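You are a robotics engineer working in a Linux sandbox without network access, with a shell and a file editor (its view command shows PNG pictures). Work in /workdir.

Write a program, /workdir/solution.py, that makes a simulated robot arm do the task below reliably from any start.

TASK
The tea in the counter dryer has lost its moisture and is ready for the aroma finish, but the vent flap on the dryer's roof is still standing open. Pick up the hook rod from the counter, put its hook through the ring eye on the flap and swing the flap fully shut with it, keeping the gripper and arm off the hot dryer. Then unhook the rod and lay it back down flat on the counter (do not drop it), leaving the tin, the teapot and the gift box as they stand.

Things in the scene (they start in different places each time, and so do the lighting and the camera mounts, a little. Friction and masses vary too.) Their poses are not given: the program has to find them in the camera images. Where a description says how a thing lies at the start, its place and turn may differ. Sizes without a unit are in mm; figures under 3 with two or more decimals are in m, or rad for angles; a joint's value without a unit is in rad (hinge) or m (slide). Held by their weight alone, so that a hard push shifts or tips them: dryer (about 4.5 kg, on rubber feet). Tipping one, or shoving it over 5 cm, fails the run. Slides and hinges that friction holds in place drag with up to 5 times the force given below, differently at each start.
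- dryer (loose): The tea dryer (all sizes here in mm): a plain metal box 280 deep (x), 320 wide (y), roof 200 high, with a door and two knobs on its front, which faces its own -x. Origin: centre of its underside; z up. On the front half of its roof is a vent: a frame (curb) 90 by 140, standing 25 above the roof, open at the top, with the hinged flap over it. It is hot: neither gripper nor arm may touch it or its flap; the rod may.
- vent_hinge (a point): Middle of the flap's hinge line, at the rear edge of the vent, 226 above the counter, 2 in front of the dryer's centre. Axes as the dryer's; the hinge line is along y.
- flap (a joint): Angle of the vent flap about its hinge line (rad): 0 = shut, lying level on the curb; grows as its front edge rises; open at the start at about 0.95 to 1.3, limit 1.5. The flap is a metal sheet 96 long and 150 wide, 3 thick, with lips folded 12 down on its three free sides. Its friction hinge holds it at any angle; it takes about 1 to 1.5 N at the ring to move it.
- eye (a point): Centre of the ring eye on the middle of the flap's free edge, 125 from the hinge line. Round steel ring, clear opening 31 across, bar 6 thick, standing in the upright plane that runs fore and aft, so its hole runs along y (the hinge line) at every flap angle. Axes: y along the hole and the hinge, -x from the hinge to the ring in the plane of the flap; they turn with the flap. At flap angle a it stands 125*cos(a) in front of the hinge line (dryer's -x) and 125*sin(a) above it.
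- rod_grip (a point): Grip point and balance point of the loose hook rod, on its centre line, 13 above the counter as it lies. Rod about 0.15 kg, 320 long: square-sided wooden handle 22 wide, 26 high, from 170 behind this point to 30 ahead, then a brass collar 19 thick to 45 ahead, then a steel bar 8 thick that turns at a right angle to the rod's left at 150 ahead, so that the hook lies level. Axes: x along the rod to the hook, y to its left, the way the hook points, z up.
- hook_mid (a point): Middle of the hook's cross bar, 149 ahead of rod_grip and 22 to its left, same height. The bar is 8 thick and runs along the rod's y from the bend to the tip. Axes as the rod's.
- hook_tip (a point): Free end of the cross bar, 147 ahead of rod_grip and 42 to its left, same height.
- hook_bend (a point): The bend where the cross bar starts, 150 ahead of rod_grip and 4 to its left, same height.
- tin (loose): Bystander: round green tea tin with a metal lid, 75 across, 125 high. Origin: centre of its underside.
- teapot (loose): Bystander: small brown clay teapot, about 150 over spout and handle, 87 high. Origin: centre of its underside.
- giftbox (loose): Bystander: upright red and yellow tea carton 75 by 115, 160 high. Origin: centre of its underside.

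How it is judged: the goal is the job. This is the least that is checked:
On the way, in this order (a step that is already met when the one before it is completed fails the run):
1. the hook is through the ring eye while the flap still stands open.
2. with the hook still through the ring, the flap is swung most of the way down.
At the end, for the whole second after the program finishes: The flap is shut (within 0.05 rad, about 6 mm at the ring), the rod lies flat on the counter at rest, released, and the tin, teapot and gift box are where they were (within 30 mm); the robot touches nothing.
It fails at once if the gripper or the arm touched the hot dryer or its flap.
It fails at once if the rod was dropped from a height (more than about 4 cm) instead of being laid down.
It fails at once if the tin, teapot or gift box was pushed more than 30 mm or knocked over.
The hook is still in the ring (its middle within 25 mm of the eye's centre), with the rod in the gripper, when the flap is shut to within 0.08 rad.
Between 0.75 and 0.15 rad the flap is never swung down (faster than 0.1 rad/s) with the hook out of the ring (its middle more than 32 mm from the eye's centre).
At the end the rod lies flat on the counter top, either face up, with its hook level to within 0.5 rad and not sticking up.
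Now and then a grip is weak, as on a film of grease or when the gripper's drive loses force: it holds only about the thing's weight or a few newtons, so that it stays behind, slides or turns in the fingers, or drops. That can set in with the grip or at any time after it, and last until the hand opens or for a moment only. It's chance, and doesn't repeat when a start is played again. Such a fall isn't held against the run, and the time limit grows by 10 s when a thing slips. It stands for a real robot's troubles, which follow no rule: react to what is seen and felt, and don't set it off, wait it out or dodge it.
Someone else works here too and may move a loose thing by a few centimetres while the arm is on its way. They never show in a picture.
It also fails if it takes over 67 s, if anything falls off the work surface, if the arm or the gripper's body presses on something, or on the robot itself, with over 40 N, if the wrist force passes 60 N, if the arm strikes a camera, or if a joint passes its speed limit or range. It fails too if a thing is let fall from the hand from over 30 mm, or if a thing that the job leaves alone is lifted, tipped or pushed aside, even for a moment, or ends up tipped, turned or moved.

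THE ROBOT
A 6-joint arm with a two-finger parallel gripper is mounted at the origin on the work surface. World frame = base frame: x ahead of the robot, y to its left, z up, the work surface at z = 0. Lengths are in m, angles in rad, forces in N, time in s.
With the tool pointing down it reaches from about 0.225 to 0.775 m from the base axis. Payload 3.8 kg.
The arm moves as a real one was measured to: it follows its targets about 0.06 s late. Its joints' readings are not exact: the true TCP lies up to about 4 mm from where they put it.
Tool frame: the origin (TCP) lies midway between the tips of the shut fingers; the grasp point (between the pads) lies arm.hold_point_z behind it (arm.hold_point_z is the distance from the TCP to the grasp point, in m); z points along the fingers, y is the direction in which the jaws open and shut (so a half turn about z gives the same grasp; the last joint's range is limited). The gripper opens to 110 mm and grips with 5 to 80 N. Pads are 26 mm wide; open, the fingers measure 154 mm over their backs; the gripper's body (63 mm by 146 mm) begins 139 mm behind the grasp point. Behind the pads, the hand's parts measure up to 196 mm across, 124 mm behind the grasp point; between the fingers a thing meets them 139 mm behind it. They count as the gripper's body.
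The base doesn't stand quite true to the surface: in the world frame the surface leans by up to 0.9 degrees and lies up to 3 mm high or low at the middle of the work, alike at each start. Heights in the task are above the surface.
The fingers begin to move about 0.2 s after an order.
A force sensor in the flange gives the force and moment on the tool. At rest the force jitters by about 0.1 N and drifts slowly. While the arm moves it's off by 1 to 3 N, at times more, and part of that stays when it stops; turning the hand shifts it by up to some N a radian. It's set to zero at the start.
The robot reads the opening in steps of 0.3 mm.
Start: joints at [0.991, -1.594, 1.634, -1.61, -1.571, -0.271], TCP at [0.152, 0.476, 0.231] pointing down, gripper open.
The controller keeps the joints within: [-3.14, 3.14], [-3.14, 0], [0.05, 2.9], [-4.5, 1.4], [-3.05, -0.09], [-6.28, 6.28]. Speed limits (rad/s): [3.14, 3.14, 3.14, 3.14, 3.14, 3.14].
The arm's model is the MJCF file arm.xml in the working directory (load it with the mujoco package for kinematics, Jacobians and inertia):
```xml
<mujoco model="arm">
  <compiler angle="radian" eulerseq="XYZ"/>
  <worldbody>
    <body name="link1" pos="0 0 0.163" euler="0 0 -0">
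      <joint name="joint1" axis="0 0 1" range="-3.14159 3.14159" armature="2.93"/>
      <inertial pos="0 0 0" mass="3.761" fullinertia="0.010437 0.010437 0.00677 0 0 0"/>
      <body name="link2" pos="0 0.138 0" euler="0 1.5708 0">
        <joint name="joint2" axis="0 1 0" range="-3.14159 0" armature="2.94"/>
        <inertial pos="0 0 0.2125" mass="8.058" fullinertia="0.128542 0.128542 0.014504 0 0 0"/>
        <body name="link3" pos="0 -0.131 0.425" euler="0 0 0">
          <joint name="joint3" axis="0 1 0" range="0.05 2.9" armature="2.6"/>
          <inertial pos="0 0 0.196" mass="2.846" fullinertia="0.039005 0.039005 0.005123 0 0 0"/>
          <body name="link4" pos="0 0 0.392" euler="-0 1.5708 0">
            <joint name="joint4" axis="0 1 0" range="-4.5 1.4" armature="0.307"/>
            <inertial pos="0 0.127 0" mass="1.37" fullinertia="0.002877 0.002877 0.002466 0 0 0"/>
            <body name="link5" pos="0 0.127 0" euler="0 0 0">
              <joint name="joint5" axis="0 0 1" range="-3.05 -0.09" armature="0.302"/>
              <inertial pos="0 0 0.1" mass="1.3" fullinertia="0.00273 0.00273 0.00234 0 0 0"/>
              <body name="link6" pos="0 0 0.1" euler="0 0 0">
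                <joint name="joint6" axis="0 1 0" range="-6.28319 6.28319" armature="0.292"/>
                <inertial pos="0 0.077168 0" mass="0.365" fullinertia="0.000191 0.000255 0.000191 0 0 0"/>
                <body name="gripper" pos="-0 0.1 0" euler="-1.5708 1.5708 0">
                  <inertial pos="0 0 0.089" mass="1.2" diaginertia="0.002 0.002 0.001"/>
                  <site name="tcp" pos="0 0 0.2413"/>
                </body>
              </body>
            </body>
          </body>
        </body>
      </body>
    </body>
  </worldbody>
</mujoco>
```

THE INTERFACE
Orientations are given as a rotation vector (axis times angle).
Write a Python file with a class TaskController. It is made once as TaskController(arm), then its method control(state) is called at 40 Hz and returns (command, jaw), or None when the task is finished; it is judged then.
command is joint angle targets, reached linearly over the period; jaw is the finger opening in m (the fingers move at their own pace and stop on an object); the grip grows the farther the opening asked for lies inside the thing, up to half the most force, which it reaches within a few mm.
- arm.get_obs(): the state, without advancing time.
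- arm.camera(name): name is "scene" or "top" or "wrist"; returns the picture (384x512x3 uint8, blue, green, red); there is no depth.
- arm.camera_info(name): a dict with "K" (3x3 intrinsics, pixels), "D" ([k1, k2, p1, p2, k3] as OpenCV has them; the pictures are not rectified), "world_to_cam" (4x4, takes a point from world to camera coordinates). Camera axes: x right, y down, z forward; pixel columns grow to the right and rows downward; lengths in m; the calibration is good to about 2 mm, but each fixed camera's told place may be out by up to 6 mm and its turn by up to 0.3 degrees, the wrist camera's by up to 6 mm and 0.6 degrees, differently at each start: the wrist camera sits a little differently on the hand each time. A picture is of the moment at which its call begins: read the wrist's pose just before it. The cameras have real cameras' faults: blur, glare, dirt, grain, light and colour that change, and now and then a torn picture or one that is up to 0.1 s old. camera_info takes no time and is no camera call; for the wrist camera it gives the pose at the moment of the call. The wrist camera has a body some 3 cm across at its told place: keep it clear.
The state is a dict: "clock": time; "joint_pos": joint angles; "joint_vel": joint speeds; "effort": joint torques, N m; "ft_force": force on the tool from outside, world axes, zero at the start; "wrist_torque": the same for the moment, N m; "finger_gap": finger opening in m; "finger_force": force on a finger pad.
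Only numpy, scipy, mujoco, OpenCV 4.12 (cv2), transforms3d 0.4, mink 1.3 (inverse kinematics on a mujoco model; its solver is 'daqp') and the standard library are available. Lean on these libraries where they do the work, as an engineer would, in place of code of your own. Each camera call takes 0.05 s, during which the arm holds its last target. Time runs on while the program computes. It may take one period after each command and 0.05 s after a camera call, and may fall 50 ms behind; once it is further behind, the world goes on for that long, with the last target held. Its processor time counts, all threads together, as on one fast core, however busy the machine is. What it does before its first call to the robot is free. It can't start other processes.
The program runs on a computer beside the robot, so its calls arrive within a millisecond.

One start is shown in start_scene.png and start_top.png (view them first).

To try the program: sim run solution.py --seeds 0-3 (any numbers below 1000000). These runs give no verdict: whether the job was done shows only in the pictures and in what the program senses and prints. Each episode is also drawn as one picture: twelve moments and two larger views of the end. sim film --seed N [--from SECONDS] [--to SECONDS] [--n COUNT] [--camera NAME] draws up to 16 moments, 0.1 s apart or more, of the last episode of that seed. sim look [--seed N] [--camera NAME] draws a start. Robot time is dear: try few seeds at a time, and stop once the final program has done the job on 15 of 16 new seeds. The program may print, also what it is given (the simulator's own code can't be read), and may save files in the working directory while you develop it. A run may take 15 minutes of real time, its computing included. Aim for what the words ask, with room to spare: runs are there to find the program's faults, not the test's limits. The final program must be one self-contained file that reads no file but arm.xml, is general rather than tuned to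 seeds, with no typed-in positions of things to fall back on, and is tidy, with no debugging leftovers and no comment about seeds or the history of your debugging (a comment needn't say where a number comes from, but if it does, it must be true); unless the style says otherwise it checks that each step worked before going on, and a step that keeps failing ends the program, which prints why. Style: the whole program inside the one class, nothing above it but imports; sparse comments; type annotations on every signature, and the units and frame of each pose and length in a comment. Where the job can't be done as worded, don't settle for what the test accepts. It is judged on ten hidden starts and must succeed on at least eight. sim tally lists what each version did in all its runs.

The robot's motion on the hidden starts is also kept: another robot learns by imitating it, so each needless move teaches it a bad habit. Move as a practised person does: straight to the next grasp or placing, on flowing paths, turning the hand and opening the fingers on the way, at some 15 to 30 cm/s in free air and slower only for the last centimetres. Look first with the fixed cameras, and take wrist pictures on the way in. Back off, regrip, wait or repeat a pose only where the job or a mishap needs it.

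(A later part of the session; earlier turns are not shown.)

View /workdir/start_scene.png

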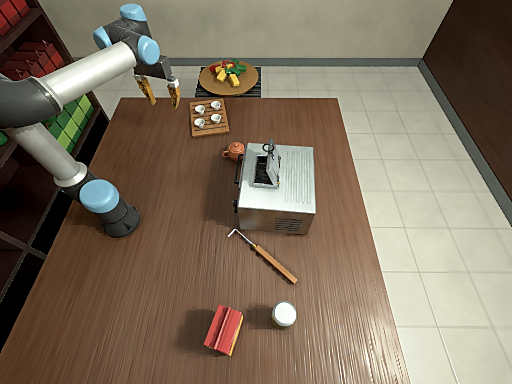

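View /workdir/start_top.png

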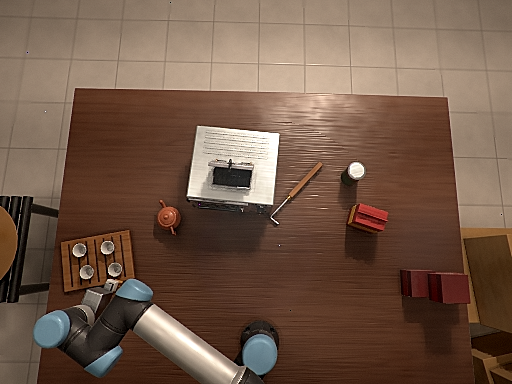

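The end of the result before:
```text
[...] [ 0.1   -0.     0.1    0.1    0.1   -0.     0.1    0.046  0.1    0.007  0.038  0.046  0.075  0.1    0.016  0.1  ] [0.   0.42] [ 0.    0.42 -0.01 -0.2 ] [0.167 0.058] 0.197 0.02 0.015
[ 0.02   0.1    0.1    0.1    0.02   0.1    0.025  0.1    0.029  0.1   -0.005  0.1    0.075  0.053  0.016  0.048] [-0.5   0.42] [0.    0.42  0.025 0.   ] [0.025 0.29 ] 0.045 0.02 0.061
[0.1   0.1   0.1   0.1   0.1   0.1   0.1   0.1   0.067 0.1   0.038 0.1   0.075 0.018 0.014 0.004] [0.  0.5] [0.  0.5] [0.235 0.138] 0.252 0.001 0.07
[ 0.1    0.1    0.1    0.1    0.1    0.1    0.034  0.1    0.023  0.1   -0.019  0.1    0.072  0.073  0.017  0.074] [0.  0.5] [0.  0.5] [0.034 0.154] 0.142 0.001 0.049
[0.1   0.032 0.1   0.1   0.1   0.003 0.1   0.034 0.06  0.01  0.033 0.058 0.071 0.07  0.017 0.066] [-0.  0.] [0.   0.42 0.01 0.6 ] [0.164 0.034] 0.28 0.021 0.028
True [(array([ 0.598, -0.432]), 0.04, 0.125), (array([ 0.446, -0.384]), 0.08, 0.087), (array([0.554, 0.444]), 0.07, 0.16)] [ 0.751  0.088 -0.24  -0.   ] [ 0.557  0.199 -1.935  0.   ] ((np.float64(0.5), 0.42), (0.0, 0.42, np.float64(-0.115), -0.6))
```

```bash
cd /workdir && cat -n solution.py | sed -n 1,500p
```

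```bash
cd /workdir && cat -n solution.py | sed -n 500,1000p
```

```bash
cd /workdir && cat scratch/syn.py; cat scratch/mk.py; ls . scratch; sim tally
```

```text
     1	from collections import deque
     2	from collections.abc import Callable, Generator, Sequence
     3	from itertools import product
     4	from types import SimpleNamespace
     5	from typing import Any
     6	
     7	import cv2
     8	import mink
     9	import mujoco
    10	import numpy as np
    11	from scipy import fft
    12	from scipy.interpolate import BPoly
    13	from scipy.spatial.transform import Rotation
    14	
    15	
    16	class TaskController:
    17	    """Shuts the dryer's vent flap with the hook rod, then lays the rod down.
    18	
    19	    Units are m, rad, N and s. A pose is (x, y, z, yaw, roll, pitch), turned in that order, in the
    20	    world frame unless said otherwise; positive pitch is nose down. The hand frame has its origin
    21	    at the TCP, x towards the wrist camera's side and z up the fingers.
    22	    """
    23	
    24	    Steps = Generator[tuple[np.ndarray, float], None, Any]
    25	
    26	    DT = 0.025  # s
    27	    TOOL_IN_HAND = np.diag([-1.0, 1.0, -1.0, 1.0])
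    28	    UP = np.array([0.0, 0.0, 1.0, 0.0, 0.0, 0.0])  # pose change for a rise of 1 m
    29	    FAST, NEAR, SLOW = 0.28, 0.12, 0.018  # m/s
    30	    TURN_RADIUS = 0.2  # m of travel that a turn of 1 rad counts for
    31	    JAW_OPEN, JAW_LOOSE, JAW_SHUT = 0.044, 0.025, 0.0  # m
    32	
    33	    HINGE = np.array([-0.002, 0.0, 0.226])  # m, dryer frame
    34	    EYE_ARM = 0.125  # m, hinge line to the ring's centre
    35	    PLAY = 0.0115  # m, the hook's radial play in the ring
    36	    STANDOFF = 0.045  # m along the hinge, ring to the hook's middle when unhooked
    37	    ROD_HEIGHT = 0.013  # m, the lying rod's centre line above the counter
    38	    GRIP_AHEAD = 0.012  # m, rod frame x of the TCP
    39	    HOOK_STIFFNESS = 370.0  # N/m across the gripped rod, at the hook
    40	    MARGIN = 0.022  # m, least room planned between the hand and any thing
    41	
    42	    # Plan-view search grid: cell (m), corner (m, world) and size (cells).
    43	    CELL, CORNER, GRID = 0.004, (0.05, -0.64), (256, 320)
    44	    # Name: (height of its outline, radius kept clear, full height) in m, and BGR weights.
    45	    BYSTANDERS = {
    46	        "tin": (0.122, 0.04, 0.125, (1.0, 0.5, -0.5)),
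    47	        "teapot": (0.045, 0.08, 0.087, (-1.0, 0.0, 1.0)),
    48	        "gift box": (0.145, 0.07, 0.16, (1.0, -2.0, 1.0)),
    49	    }
    50	
    51	    # Layout of the estimate that all pictures refine together.
    52	    CAMERA = {"scene": np.arange(0, 6), "top": np.arange(6, 12), "wrist": np.arange(12, 18)}  # pose errors
    53	    COUNTER = np.arange(18, 21)  # height (m, world) and slopes along x and y
    54	    DRYER = np.arange(21, 25)  # x, y (m, world), yaw, height error (m)
    55	    FLAP = np.arange(25, 26)  # angle
    56	    ROD = np.arange(26, 30)  # the lying rod, like DRYER
    57	    GRIP = np.arange(30, 36)  # the held rod's pose in the hand frame
    58	    AGE = np.arange(36, 37)  # s, age of the picture being fitted
    59	
    60	    def __init__(self, arm: Any) -> None:
    61	        cv2.setNumThreads(1)
    62	        self.arm = arm
    63	        self.model = mujoco.MjModel.from_xml_path("arm.xml")
    64	        self.sensed = mink.Configuration(self.model)
    65	        self.commanded = mink.Configuration(self.model)
    66	        self.task = mink.FrameTask("tcp", "site", position_cost=1.0, orientation_cost=0.3)
    67	        self.limits = [mink.ConfigurationLimit(self.model)]
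    68	        self.state: dict[str, Any] = {}
    69	        self.forces: deque[np.ndarray] = deque(maxlen=3)
    70	        self.pad_forces: deque[float] = deque(maxlen=4)
    71	        self.trail: deque[np.ndarray] = deque(maxlen=14)  # latest leading poses of the hand
    72	        self.smoothing = np.hanning(16)[1:-1] / np.hanning(16).sum()
    73	        self.pose = np.zeros(6)  # last hand pose commanded
    74	        self.hand_to_camera = np.eye(4)  # m, hand frame to the wrist camera's
    75	        self.jaw = self.JAW_OPEN
    76	        self.shut = False
    77	        self.seat = np.zeros(6)  # hand pose in which the rod was gripped
    78	        self.gripped = np.zeros(6)  # the rod's pose in the hand frame at that moment
    79	        self.side = 1  # +1 while the hook points to the lying rod's left, -1 if it has flipped
    80	        self.bystanders: list[tuple[np.ndarray, float, float]] = []  # m: xy (world), radius, height
    81	
    82	        self.x = np.zeros(37)
    83	        self.cov = np.eye(37)
    84	        for name, index in self.CAMERA.items():
    85	            self._assume(index, 0.0, [0.003] * 3 + [0.005 if name == "wrist" else 0.003] * 3)
    86	        self._assume(self.COUNTER, 0.0, [0.003, 0.008, 0.008])
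    87	
    88	        axes = [c + self.CELL * np.arange(n) for c, n in zip(self.CORNER, self.GRID)]
    89	        self.cells = np.stack(np.meshgrid(*axes, indexing="ij"), -1)
    90	        self._build_parts()
    91	        self._build_templates()
    92	        self._build_solids()
    93	        self.steps = self._job()
    94	
    95	    def control(self, state: dict[str, Any]) -> tuple[np.ndarray, float] | None:
    96	        self.state = state
    97	        self.forces.append(np.array(state["ft_force"]))
    98	        self.pad_forces.append(state["finger_force"])
    99	        return next(self.steps, None)
   100	
   101	    # ------------------------------------------------------------------ the job
   102	
   103	    def _job(self) -> Steps:
   104	        self.commanded.update(self.state["joint_pos"])
   105	        hand = self._hand(self.state["joint_pos"])
   106	        self.pose = self._vector(hand)
   107	        self._halt()
   108	        self.hand_to_camera = self.arm.camera_info("wrist")["world_to_cam"] @ hand
   109	        for _ in range(6):
   110	            if self._survey():
   111	                break
   112	            yield from self._wait(0.3)
   113	        else:
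   114	            print("Stopping: the dryer, its flap and the rod could not all be found.")
   115	            return
   116	        for _ in range(4):
   117	            trouble = yield from self._pick_up()
   118	            holding = not trouble
   119	            if holding and not self.shut:
   120	                trouble = yield from self._shut_flap()
   121	            self._report(trouble)
   122	            if holding:
   123	                self._report((yield from self._lay_down()))
   124	            if self.state["finger_gap"] < 0.03:
   125	                print("Stopping: the rod cannot be released safely.")
   126	                return
   127	            if not (yield from self._find_rod_again()):
   128	                print("Stopping: the rod is not lying flat on the counter within reach.")
   129	                return
   130	            if self.shut:
   131	                print("Done: the flap is shut and the rod lies on the counter.")
   132	                return
   133	        print("Stopping: the job keeps failing.")
   134	
   135	    def _report(self, trouble: str) -> None:
   136	        if trouble:
   137	            print(f"Mishap at {self.state['clock']:.1f} s: {trouble}.")
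   138	
   139	    def _survey(self) -> bool:
   140	        """Finds everything with the fixed cameras."""
   141	        views = [self._look("scene", 2), self._look("top", 2)]
   142	        score, place = self._search("dryer", views)
   143	        if score < 0.3:
   144	            return False
   145	        self._place(self.DRYER, place)
   146	        for view in views:
   147	            self._fit(view, ["dryer"])
   148	        self._find_bystanders(views)
   149	        return self._find_flap(views, 0.85, 1.45) and self._find_rod(views, [1])
   150	
   151	    def _pick_up(self) -> Steps:
   152	        """Brings the fingers round the handle and grips it. Returns what went wrong, if anything."""
   153	        self.jaw = self.JAW_OPEN
   154	        ways = self._plan_grasp()
   155	        entry = self._grasp_pose(*ways[0])
   156	        if np.linalg.norm(self.pose[:3] - entry[:3]) > 0.13 or abs(self.pose[3] - entry[3]) > 0.4:
   157	            above = self._backed(entry, 0.1)
   158	            leave = max(0.2 - self.pose[2], 0.0) * self.UP
   159	            yield from self._travel(self._route(above, leave, self._backed(entry, 0.21) - above), self.FAST, self.NEAR)
   160	        yield from self._track("dryer", [self._look("scene")])
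   161	        for height, end_speed in ((0.045, self.NEAR), (0.006, 0.03)):  # m above the entry pose, m/s
   162	            for _ in range(3):
   163	                before = self.x[self.ROD[:2]].copy()
   164	                seen = yield from self._track("rod", [self._look("wrist")])
   165	                if not seen:
   166	                    self._find_rod([self._look("scene"), self._look("top")], [self.side])
   167	                moved = np.linalg.norm(self.x[self.ROD[:2]] - before) > 0.012
   168	                if moved or self._entry_room(self._grasp_pose(*ways[0])) < 0.012:
   169	                    ways = self._plan_grasp()
   170	                entry, seat = (self._grasp_pose(*way) for way in ways)
   171	                if seen and not moved:
   172	                    break
   173	                yield from self._travel([self._backed(entry, 0.07)], self.NEAR)
   174	            else:
   175	                return "the wrist camera does not find the rod"
   176	            if min(self._clearance([entry, seat])) < 0.006:
   177	                return "there is no room for the hand at the rod"
   178	            if not (yield from self._travel([self._backed(entry, height)], self.NEAR, end_speed, stop=self._bump(9.0))):
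   179	                yield from self._travel([self._backed(self.pose, 0.08)], self.NEAR)
   180	                return "the fingers met something on the way down"
   181	        if ways[0] != ways[1]:
   182	            self.jaw = self.JAW_LOOSE
   183	            yield from self._travel([self._backed(entry, 0.002)], self.SLOW)
   184	            yield from self._travel([seat + 0.004 * self.UP], 0.08, 0.04, stop=self._bump(12.0))
   185	        return (yield from self._close_on_rod(seat))
   186	
   187	    def _close_on_rod(self, seat: np.ndarray) -> Steps:
   188	        """Feels for the counter and grips just above it. Returns what went wrong, if anything."""
   189	        touched = not (yield from self._travel([seat - 0.012 * self.UP], self.SLOW, stop=self._bump(2.5)))
   190	        self.jaw = self.JAW_SHUT
   191	        if touched:
   192	            self._note_counter()
   193	        seat[2] = self._tip_level(seat) + 0.001
   194	        self.pose[2] = seat[2]
   195	        self._halt()
   196	        for _ in range(24):
   197	            if min(self.pad_forces) > 20.0:
   198	                break
   199	            yield from self._step(seat)
   200	        if self._grip_failing():
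   201	            self.jaw = self.JAW_OPEN
   202	            yield from self._wait(0.4)
   203	            yield from self._travel([self._backed(seat, 0.07)], self.NEAR)
   204	            return "the fingers did not close firmly on the handle"
   205	        lying = self._on_counter(self.x, [*self._rod_origin(seat), seat[3], self.ROD_HEIGHT])
   206	        grip = self._vector(np.linalg.inv(self._matrix(seat)) @ lying)
   207	        grip[[1, 3, 4]] = 0.0
   208	        self._assume(self.GRIP, grip, [0.003, 0.001, 0.0015, 0.02, 0.03, 0.02])
   209	        self.seat, self.gripped = seat, grip
   210	        return ""
   211	
   212	    def _shut_flap(self) -> Steps:
   213	        """Hooks the ring, swings the flap shut and unhooks. Returns what went wrong, if anything."""
   214	        path = self._route(self._viewpoint(), 0.16 * self.UP, self._along_dryer(-0.07, 0.0, 0.0), holding=True)
   215	        lift = int(np.argmax(path[:, 2] > self.pose[2] + 0.04))
   216	        squeeze = min(self.pad_forces)
   217	        yield from self._travel(path[: lift + 1], self.NEAR, stop=self._grip_failing)
   218	        if self._grip_failing() or max(self.pad_forces) < 0.7 * squeeze or not self._check_grip():
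   219	            return "the grip gave way on lifting"
   220	        if not (yield from self._travel(path[lift + 1 :], self.FAST, self.NEAR, stop=self._grip_failing)):
   221	            return "the grip failed on the way to the ring"
   222	        for attempt in range(3):
   223	            if attempt:
   224	                yield from self._travel([self._viewpoint()], self.NEAR, 0.05)
   225	            views = [self._look("scene"), self._look("wrist")]
   226	            yield from self._track("dryer", views)
   227	            if not self._check_grip(views[1]):
   228	                return "the rod has slipped in the fingers"
   229	            trouble = yield from self._insert()
   230	            if not trouble:
   231	                trouble = yield from self._swing()
   232	                if not self._rod_lost():
   233	                    yield from self._withdraw()
   234	                seen = self._find_flap([self._look("scene"), self._look("wrist")], -0.04, 1.45)
   235	                self.shut = seen and self._flap() < 0.04
   236	                if self.shut or trouble:
   237	                    return trouble
   238	                trouble = "the flap is still open" if seen else "the flap cannot be seen"
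   239	            if self._grip_failing():
   240	                return trouble
   241	            self._report(trouble)
   242	        return "the hook keeps missing the ring"
   243	
   244	    def _insert(self) -> Steps:
   245	        """Lines the hook up beside the ring and slides it through."""
   246	        for _ in range(3):
   247	            goal = self._hook_pose(self._flap(), self.STANDOFF + 0.005)
   248	            if not (yield from self._travel([goal + 0.01 * self.UP], 0.1, 0.05, stop=self._grip_failing)):
   249	                return "the grip failed beside the ring"
   250	            yield from self._wait(0.1)
   251	            self._loosen(self.DRYER, [0.001, 0.001, 0.003, 0.001])
   252	            view = self._look("wrist")
   253	            if self._rod_slid(view):
   254	                return "the rod slipped beside the ring"
   255	            bounds = max(self._flap() - 0.24, 0.0), self._flap() + 0.25
   256	            seen = self._find_flap([view], *bounds) or self._find_flap([self._look("scene"), view], *bounds)
   257	            if seen and np.linalg.norm((self._hook_pose(self._flap(), self.STANDOFF + 0.005) - goal)[:3]) < 0.01:
   258	                break
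   259	        else:
   260	            return "the ring cannot be seen"
   261	        path = [self._hook_pose(self._flap(), y) for y in (self.STANDOFF - 0.008, 0.0)]
   262	        bump = self._bump(4.0)
   263	        if (yield from self._travel(path, 0.07, stop=bump)) and (yield from self._settle(bump)):
   264	            return ""
   265	        yield from self._travel([self._hook_pose(self._flap(), self.STANDOFF + 0.005)], 0.06)
   266	        yield from self._settle()
   267	        self._loosen(self.FLAP, 0.05)
   268	        return "the hook caught on the ring"
   269	
   270	    def _swing(self) -> Steps:
   271	        """Draws the hook round the hinge until the flap seats, then centres it in the ring again.
   272	
   273	        The pads hold little torque, so a stiff flap is drawn with the rod in tension.
   274	        """
   275	        angle = self._flap()  # where the unloaded hook would be on the arc
   276	        rest = self._force()
   277	        frame = self._frame("dryer", self.x)[:3, :3]
   278	        rate = outward = 0.0  # rad/s, and m beyond the ring's arc
   279	        drag = 5.0  # N, until it has been felt
   280	        drags: list[float] = []
   281	        start, check_at = angle, angle - 0.55
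   282	        trouble = ""
   283	        while True:
   284	            cruise = np.interp(angle, [-0.13, 0.1], [0.35, 0.95])
   285	            rate = min(rate + 3.5 * self.DT, cruise)
   286	            angle -= rate * self.DT
   287	            yield self._send(self._hook_pose(angle, 0.0, outward))
   288	            flap = max(angle + (self.PLAY + drag / self.HOOK_STIFFNESS) / self.EYE_ARM, 0.0)
   289	            fx, _, fz = (self._force() - rest) @ frame  # N, dryer frame
   290	            resist = fx * np.sin(flap) + fz * np.cos(flap)
   291	            tension = fx * np.cos(flap) - fz * np.sin(flap)
   292	            skew = max(flap - self._rod_pitch(angle), 0.3)
   293	            wanted = np.clip((resist * np.cos(skew) - 3.0) / np.sin(skew), 0.0, 11.0)
   294	            outward = np.clip(outward + 0.002 * (wanted - tension) * self.DT, -0.008, 0.014)
   295	            if flap > 0.08 and angle < start - 0.15:
   296	                drags.append(resist)
   297	            if len(drags) > 8:
   298	                drag = float(np.clip(np.median(drags[-20:]), 0.0, 8.0))
   299	            seated = -(self.PLAY + min(drag, 5.0) / self.HOOK_STIFFNESS) / self.EYE_ARM
   300	            if self._grip_failing():
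   301	                trouble = "the grip failed during the swing"
   302	            elif np.hypot(resist, tension) > 25.0:
   303	                trouble = "the flap jams"
   304	            elif (angle < seated and resist > drag + 2.5) or angle < seated - 0.11:
   305	                break
   306	            elif angle < check_at:
   307	                check_at, rate = -np.inf, 0.5 * rate
   308	                if self._rod_slid(self._look("wrist")):
   309	                    trouble = "the rod slipped during the swing"
   310	            if trouble:
   311	                break
   312	        self._halt()
   313	        if self._rod_lost():
   314	            return trouble
   315	        if not trouble and self._rod_slid(self._look("wrist")):
   316	            trouble = "the rod slipped as the flap closed"
   317	        free = angle + (np.clip(resist / self.HOOK_STIFFNESS, 0.0, 0.014) + 0.009) / self.EYE_ARM
   318	        # Going back to the ring also pushes a rod that has slid back into the fingers.
   319	        if trouble and self._find_flap([self._look("scene"), self._look("wrist")], max(angle, 0.0), start + 0.05):
   320	            free = self._flap() + 0.03
   321	        back = [self._hook_pose(a, 0.0) for a in np.linspace(angle, free, 8)[1:]]
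   322	        yield from self._travel(back, 0.07, stop=self._bump(20.0))
   323	        return trouble
   324	
   325	    def _withdraw(self) -> Steps:
   326	        yield from self._wait(0.1)
   327	        out = self.trail[-1] + self._along_dryer(0.0, -self.STANDOFF * self.side, 0.0)
   328	        yield from self._travel([out], 0.09, 0.05)
   329	
   330	    def _lay_down(self) -> Steps:
   331	        """Lays the rod on a free part of the counter and lets go. Returns what went wrong, if anything."""
   332	        spot = self.seat.copy()
   333	        if self.pose[2] > 0.09 and not self._rod_lost():
   334	            spot = self._plan_spot()
   335	            path = self._route(spot + 0.06 * self.UP, self._along_dryer(-0.05, 0.0, 0.02), 0.08 * self.UP, holding=True)
   336	            if (yield from self._travel(path, self.FAST, self.NEAR, stop=self._rod_lost)):
   337	                self._check_grip()
   338	                spot[5] = np.clip(-self.x[self.GRIP[5]], spot[5] - 0.05, 0.0)
   339	        if self._rod_lost():
   340	            self.jaw = self.JAW_OPEN
   341	            yield from self._wait(0.6)
   342	            if self.pose[2] < 0.09:
   343	                yield from self._travel([self._backed(self.seat, 0.09)], self.NEAR)
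   344	            return "the rod fell out of the fingers"
   345	        spot[2] = self._tip_level(spot)
   346	        if (yield from self._travel([spot + 0.005 * self.UP], self.NEAR, 0.03, stop=self._bump(12.0))):
   347	            yield from self._travel([spot - 0.005 * self.UP], self.SLOW, stop=self._bump(2.0))
   348	        self.pose[2] = self._hand(self.state["joint_pos"])[2, 3]
   349	        self._halt()
   350	        if self.pose[2] > spot[2] + 0.025:
   351	            return "the rod will not go down flat"
   352	        self.jaw = self.JAW_OPEN
   353	        rod = self._vector(self._matrix(self.pose) @ self._matrix(self.x[self.GRIP]))
   354	        self._place(self.ROD, rod[[0, 1, 3]])
   355	        for _ in range(40):
   356	            yield from self._step(self.pose)
   357	            if self.state["finger_gap"] > 0.03:
   358	                break
   359	        else:
   360	            return "the fingers do not open"
   361	        yield from self._travel([self._backed(self.pose, 0.08)], 0.18)
   362	        return ""
   363	
   364	    def _find_rod_again(self) -> Steps:
   365	        """Finds the released rod: under the hand, or else anywhere, moving the hand out of the way."""
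   366	        yield from self._settle()
   367	        if self.pose[2] < 0.15 and (yield from self._track("rod", [self._look("wrist")])):
   368	            return True
   369	        for bearing in (0.7, 1.0, None):
   370	            views = [self._look("scene", 2), self._look("top", 2)]
   371	            if self._find_rod(views, [self.side, -self.side]):
   372	                return self.shut or 0.28 < np.linalg.norm(self.x[self.ROD[:2]]) < 0.75
   373	            if bearing:
   374	                aside = np.r_[self._turned(bearing, [0.42, 0.0]), 0.28, self.pose[3], 0.0, 0.0]
   375	                yield from self._travel(self._route(aside, 0.1 * self.UP, np.zeros(6)), self.FAST)
   376	                yield from self._settle()
   377	        return False
   378	
   379	    # ------------------------------------------------------------------ touch
   380	
   381	    def _force(self) -> np.ndarray:
   382	        return np.mean(self.forces, axis=0)
   383	
   384	    def _bump(self, limit: float) -> Callable[[], bool]:
   385	        """A test for the wrist force changing by more than limit (N) from its present value."""
   386	        rest = self._force()
   387	        return lambda: bool(np.linalg.norm(self._force() - rest) > limit)
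   388	
   389	    def _rod_lost(self) -> bool:
   390	        return self.state["finger_gap"] < 0.012
   391	
   392	    def _grip_failing(self) -> bool:
   393	        return not 0.016 < self.state["finger_gap"] < 0.027 or max(self.pad_forces) < 15.0
   394	
   395	    def _tip_level(self, pose: np.ndarray, jaw: float = 0.022) -> float:
   396	        """TCP height (m, world) at which the lowest corner of a pad meets the counter."""
   397	        counter = self._on_counter(self.x, [pose[0], pose[1], 0.0, 0.0])[2, 3]
   398	        return counter + 0.012 * abs(np.sin(pose[5])) + (jaw / 2 + 0.002) * abs(np.sin(pose[4]))
   399	
   400	    def _note_counter(self) -> None:
   401	        """Updates the counter's height from the fingertips touching it."""
   402	        pose = self._vector(self._hand(self.state["joint_pos"]))
   403	        slope = np.zeros(len(self.x))
   404	        slope[self.COUNTER] = 1.0, pose[0] - 0.55, pose[1]
   405	        gain = self.cov @ slope / (slope @ self.cov @ slope + 0.001**2)
   406	        self.x += gain * np.clip(pose[2] + 0.0005 - self._tip_level(pose), -0.008, 0.008)
   407	        self.cov -= np.outer(gain, slope @ self.cov)
   408	
   409	    # ------------------------------------------------------------------ motion
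   410	
   411	    def _hand(self, joints: np.ndarray) -> np.ndarray:
   412	        """The hand frame in the world (m)."""
   413	        self.sensed.update(joints)
   414	        return self.sensed.get_transform_frame_to_world("tcp", "site").as_matrix() @ self.TOOL_IN_HAND
   415	
   416	    def _send(self, pose: np.ndarray) -> tuple[np.ndarray, float]:
   417	        self.pose = pose
   418	        before = self.commanded.q.copy()
   419	        self.task.set_target(mink.SE3.from_matrix(self._matrix(pose) @ self.TOOL_IN_HAND))
   420	        for _ in range(2):
   421	            move = mink.solve_ik(self.commanded, [self.task], 1.0, "daqp", 1e-5, limits=self.limits)
   422	            self.commanded.integrate_inplace(move, 1.0)
   423	        move = self.commanded.q - before
   424	        self.commanded.update(before + move / max(1.0, np.abs(move).max() / (2.4 * self.DT)))
   425	        return self.commanded.q.copy(), self.jaw
   426	
   427	    def _step(self, lead: np.ndarray) -> Steps:
   428	        """One period of following a leading pose; the smoothing rounds corners, starts and stops."""
   429	        self.trail.append(lead)
   430	        yield self._send(self.smoothing @ np.array(self.trail))
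   431	
   432	    def _halt(self) -> None:
   433	        self.trail.extend([self.pose] * self.trail.maxlen)
   434	
   435	    def _wait(self, seconds: float) -> Steps:
   436	        for _ in range(round(seconds / self.DT)):
   437	            yield from self._step(self.trail[-1])
   438	
   439	    def _settle(self, stop: Callable[[], bool] | None = None) -> Steps:
   440	        while np.abs(self.pose - self.trail[-1]).max() > 2e-4:
   441	            yield from self._step(self.trail[-1])
   442	            if stop and stop():
   443	                self._halt()
   444	                return False
   445	        return True
   446	
   447	    def _travel(self, path: Sequence[np.ndarray], speed: float, end_speed: float | None = None,
   448	                stop: Callable[[], bool] | None = None) -> Steps:
   449	        """Leads the hand through poses at speed (m/s). Returns False if stop cut it short."""
   450	        poses = np.vstack([self.trail[-1], path])
   451	        legs = np.diff(poses, axis=0)
   452	        shifts, turns = np.linalg.norm(legs[:, :3], axis=1), np.linalg.norm(legs[:, 3:], axis=1)
   453	        marks = np.r_[0.0, np.cumsum(np.maximum(shifts, self.TURN_RADIUS * turns) + 1e-9)]  # m along the path
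   454	        done = 0.0
   455	        while done < marks[-1]:
   456	            done += self.DT * min(speed, (end_speed or speed) + 2.5 * max(marks[-1] - done - 0.01, 0.0))
   457	            yield from self._step(np.array([np.interp(done, marks, column) for column in poses.T]))
   458	            if stop and stop():
   459	                if speed <= self.NEAR:
   460	                    self._halt()
   461	                return False
   462	        return True
   463	
   464	    # ------------------------------------------------------------------ planning
   465	
   466	    def _grasp_pose(self, roll: float, lean: float, slide: float = 0.0, turn: float = 0.0) -> np.ndarray:
   467	        """Hand pose at the lying rod, leaning sideways and back, slid (m) to the rod's left and turned."""
   468	        x, y, yaw, _ = self.x[self.ROD]
   469	        middle = np.clip(self.pose[3], -0.4, 0.4)
   470	        yaw = (yaw - middle + np.pi) % (2 * np.pi) - np.pi + middle
   471	        pose = np.r_[[x, y] + self._turned(yaw, [self.GRIP_AHEAD, slide]), 0.0, yaw + turn, roll, -lean]
   472	        pose[2] = self._tip_level(pose, 0.04)
   473	        return pose
   474	
   475	    def _entry_room(self, entry: np.ndarray) -> float:
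   476	        return min(self._clearance([self._backed(entry, height) for height in (0.0, 0.05, 0.1)]))
   477	
   478	    def _wrist_room(self, poses: np.ndarray) -> np.ndarray:
   479	        """How much nearer (m) the wrist may come to the shoulder, with the hand down at the counter."""
   480	        return np.linalg.norm(poses[..., :2] + 0.34 * self._matrix(poses)[..., :2, 2], axis=-1) - 0.28
   481	
   482	    def _plan_grasp(self) -> tuple[tuple[float, ...], tuple[float, ...]]:
   483	        """Arguments of _grasp_pose for reaching round the handle and for gripping it.
   484	
   485	        The hand leans back so that its camera sees the hook. Close to the dryer it also leans
   486	        sideways and slides the rod clear, since only a square, deep grip holds the flap's drag.
   487	        """
   488	        leans = [lean for lean in (0.5, 0.42, 0.34, 0.25) if self._wrist_room(self._grasp_pose(0.0, lean)) > 0.0]
   489	        leans = leans or [0.15]
   490	        for lean in [lean for lean in leans if lean > 0.3] or leans:
   491	            if self._entry_room(self._grasp_pose(0.0, lean)) > self.MARGIN:
   492	                return (0.0, lean), (0.0, lean)
   493	
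   494	        def entry_merit(way: tuple[float, ...]) -> float:
   495	            return min(self._entry_room(self._grasp_pose(*way)), self.MARGIN) - 0.012 * abs(way[0]) + 0.004 * way[1]
   496	
   497	        away = np.sign(self._turned(-self.x[self.ROD[2]], self.x[self.ROD[:2]] - self.x[self.DRYER[:2]])[1])
   498	        lean = min(leans[0], 0.42)
   499	        way_in = max(product(-away * np.arange(0.0, 0.61, 0.1), (lean, lean / 2, 0.0)), key=entry_merit)
   500	        slides = away * np.arange(0.01, 0.12, 0.015)  # m
```

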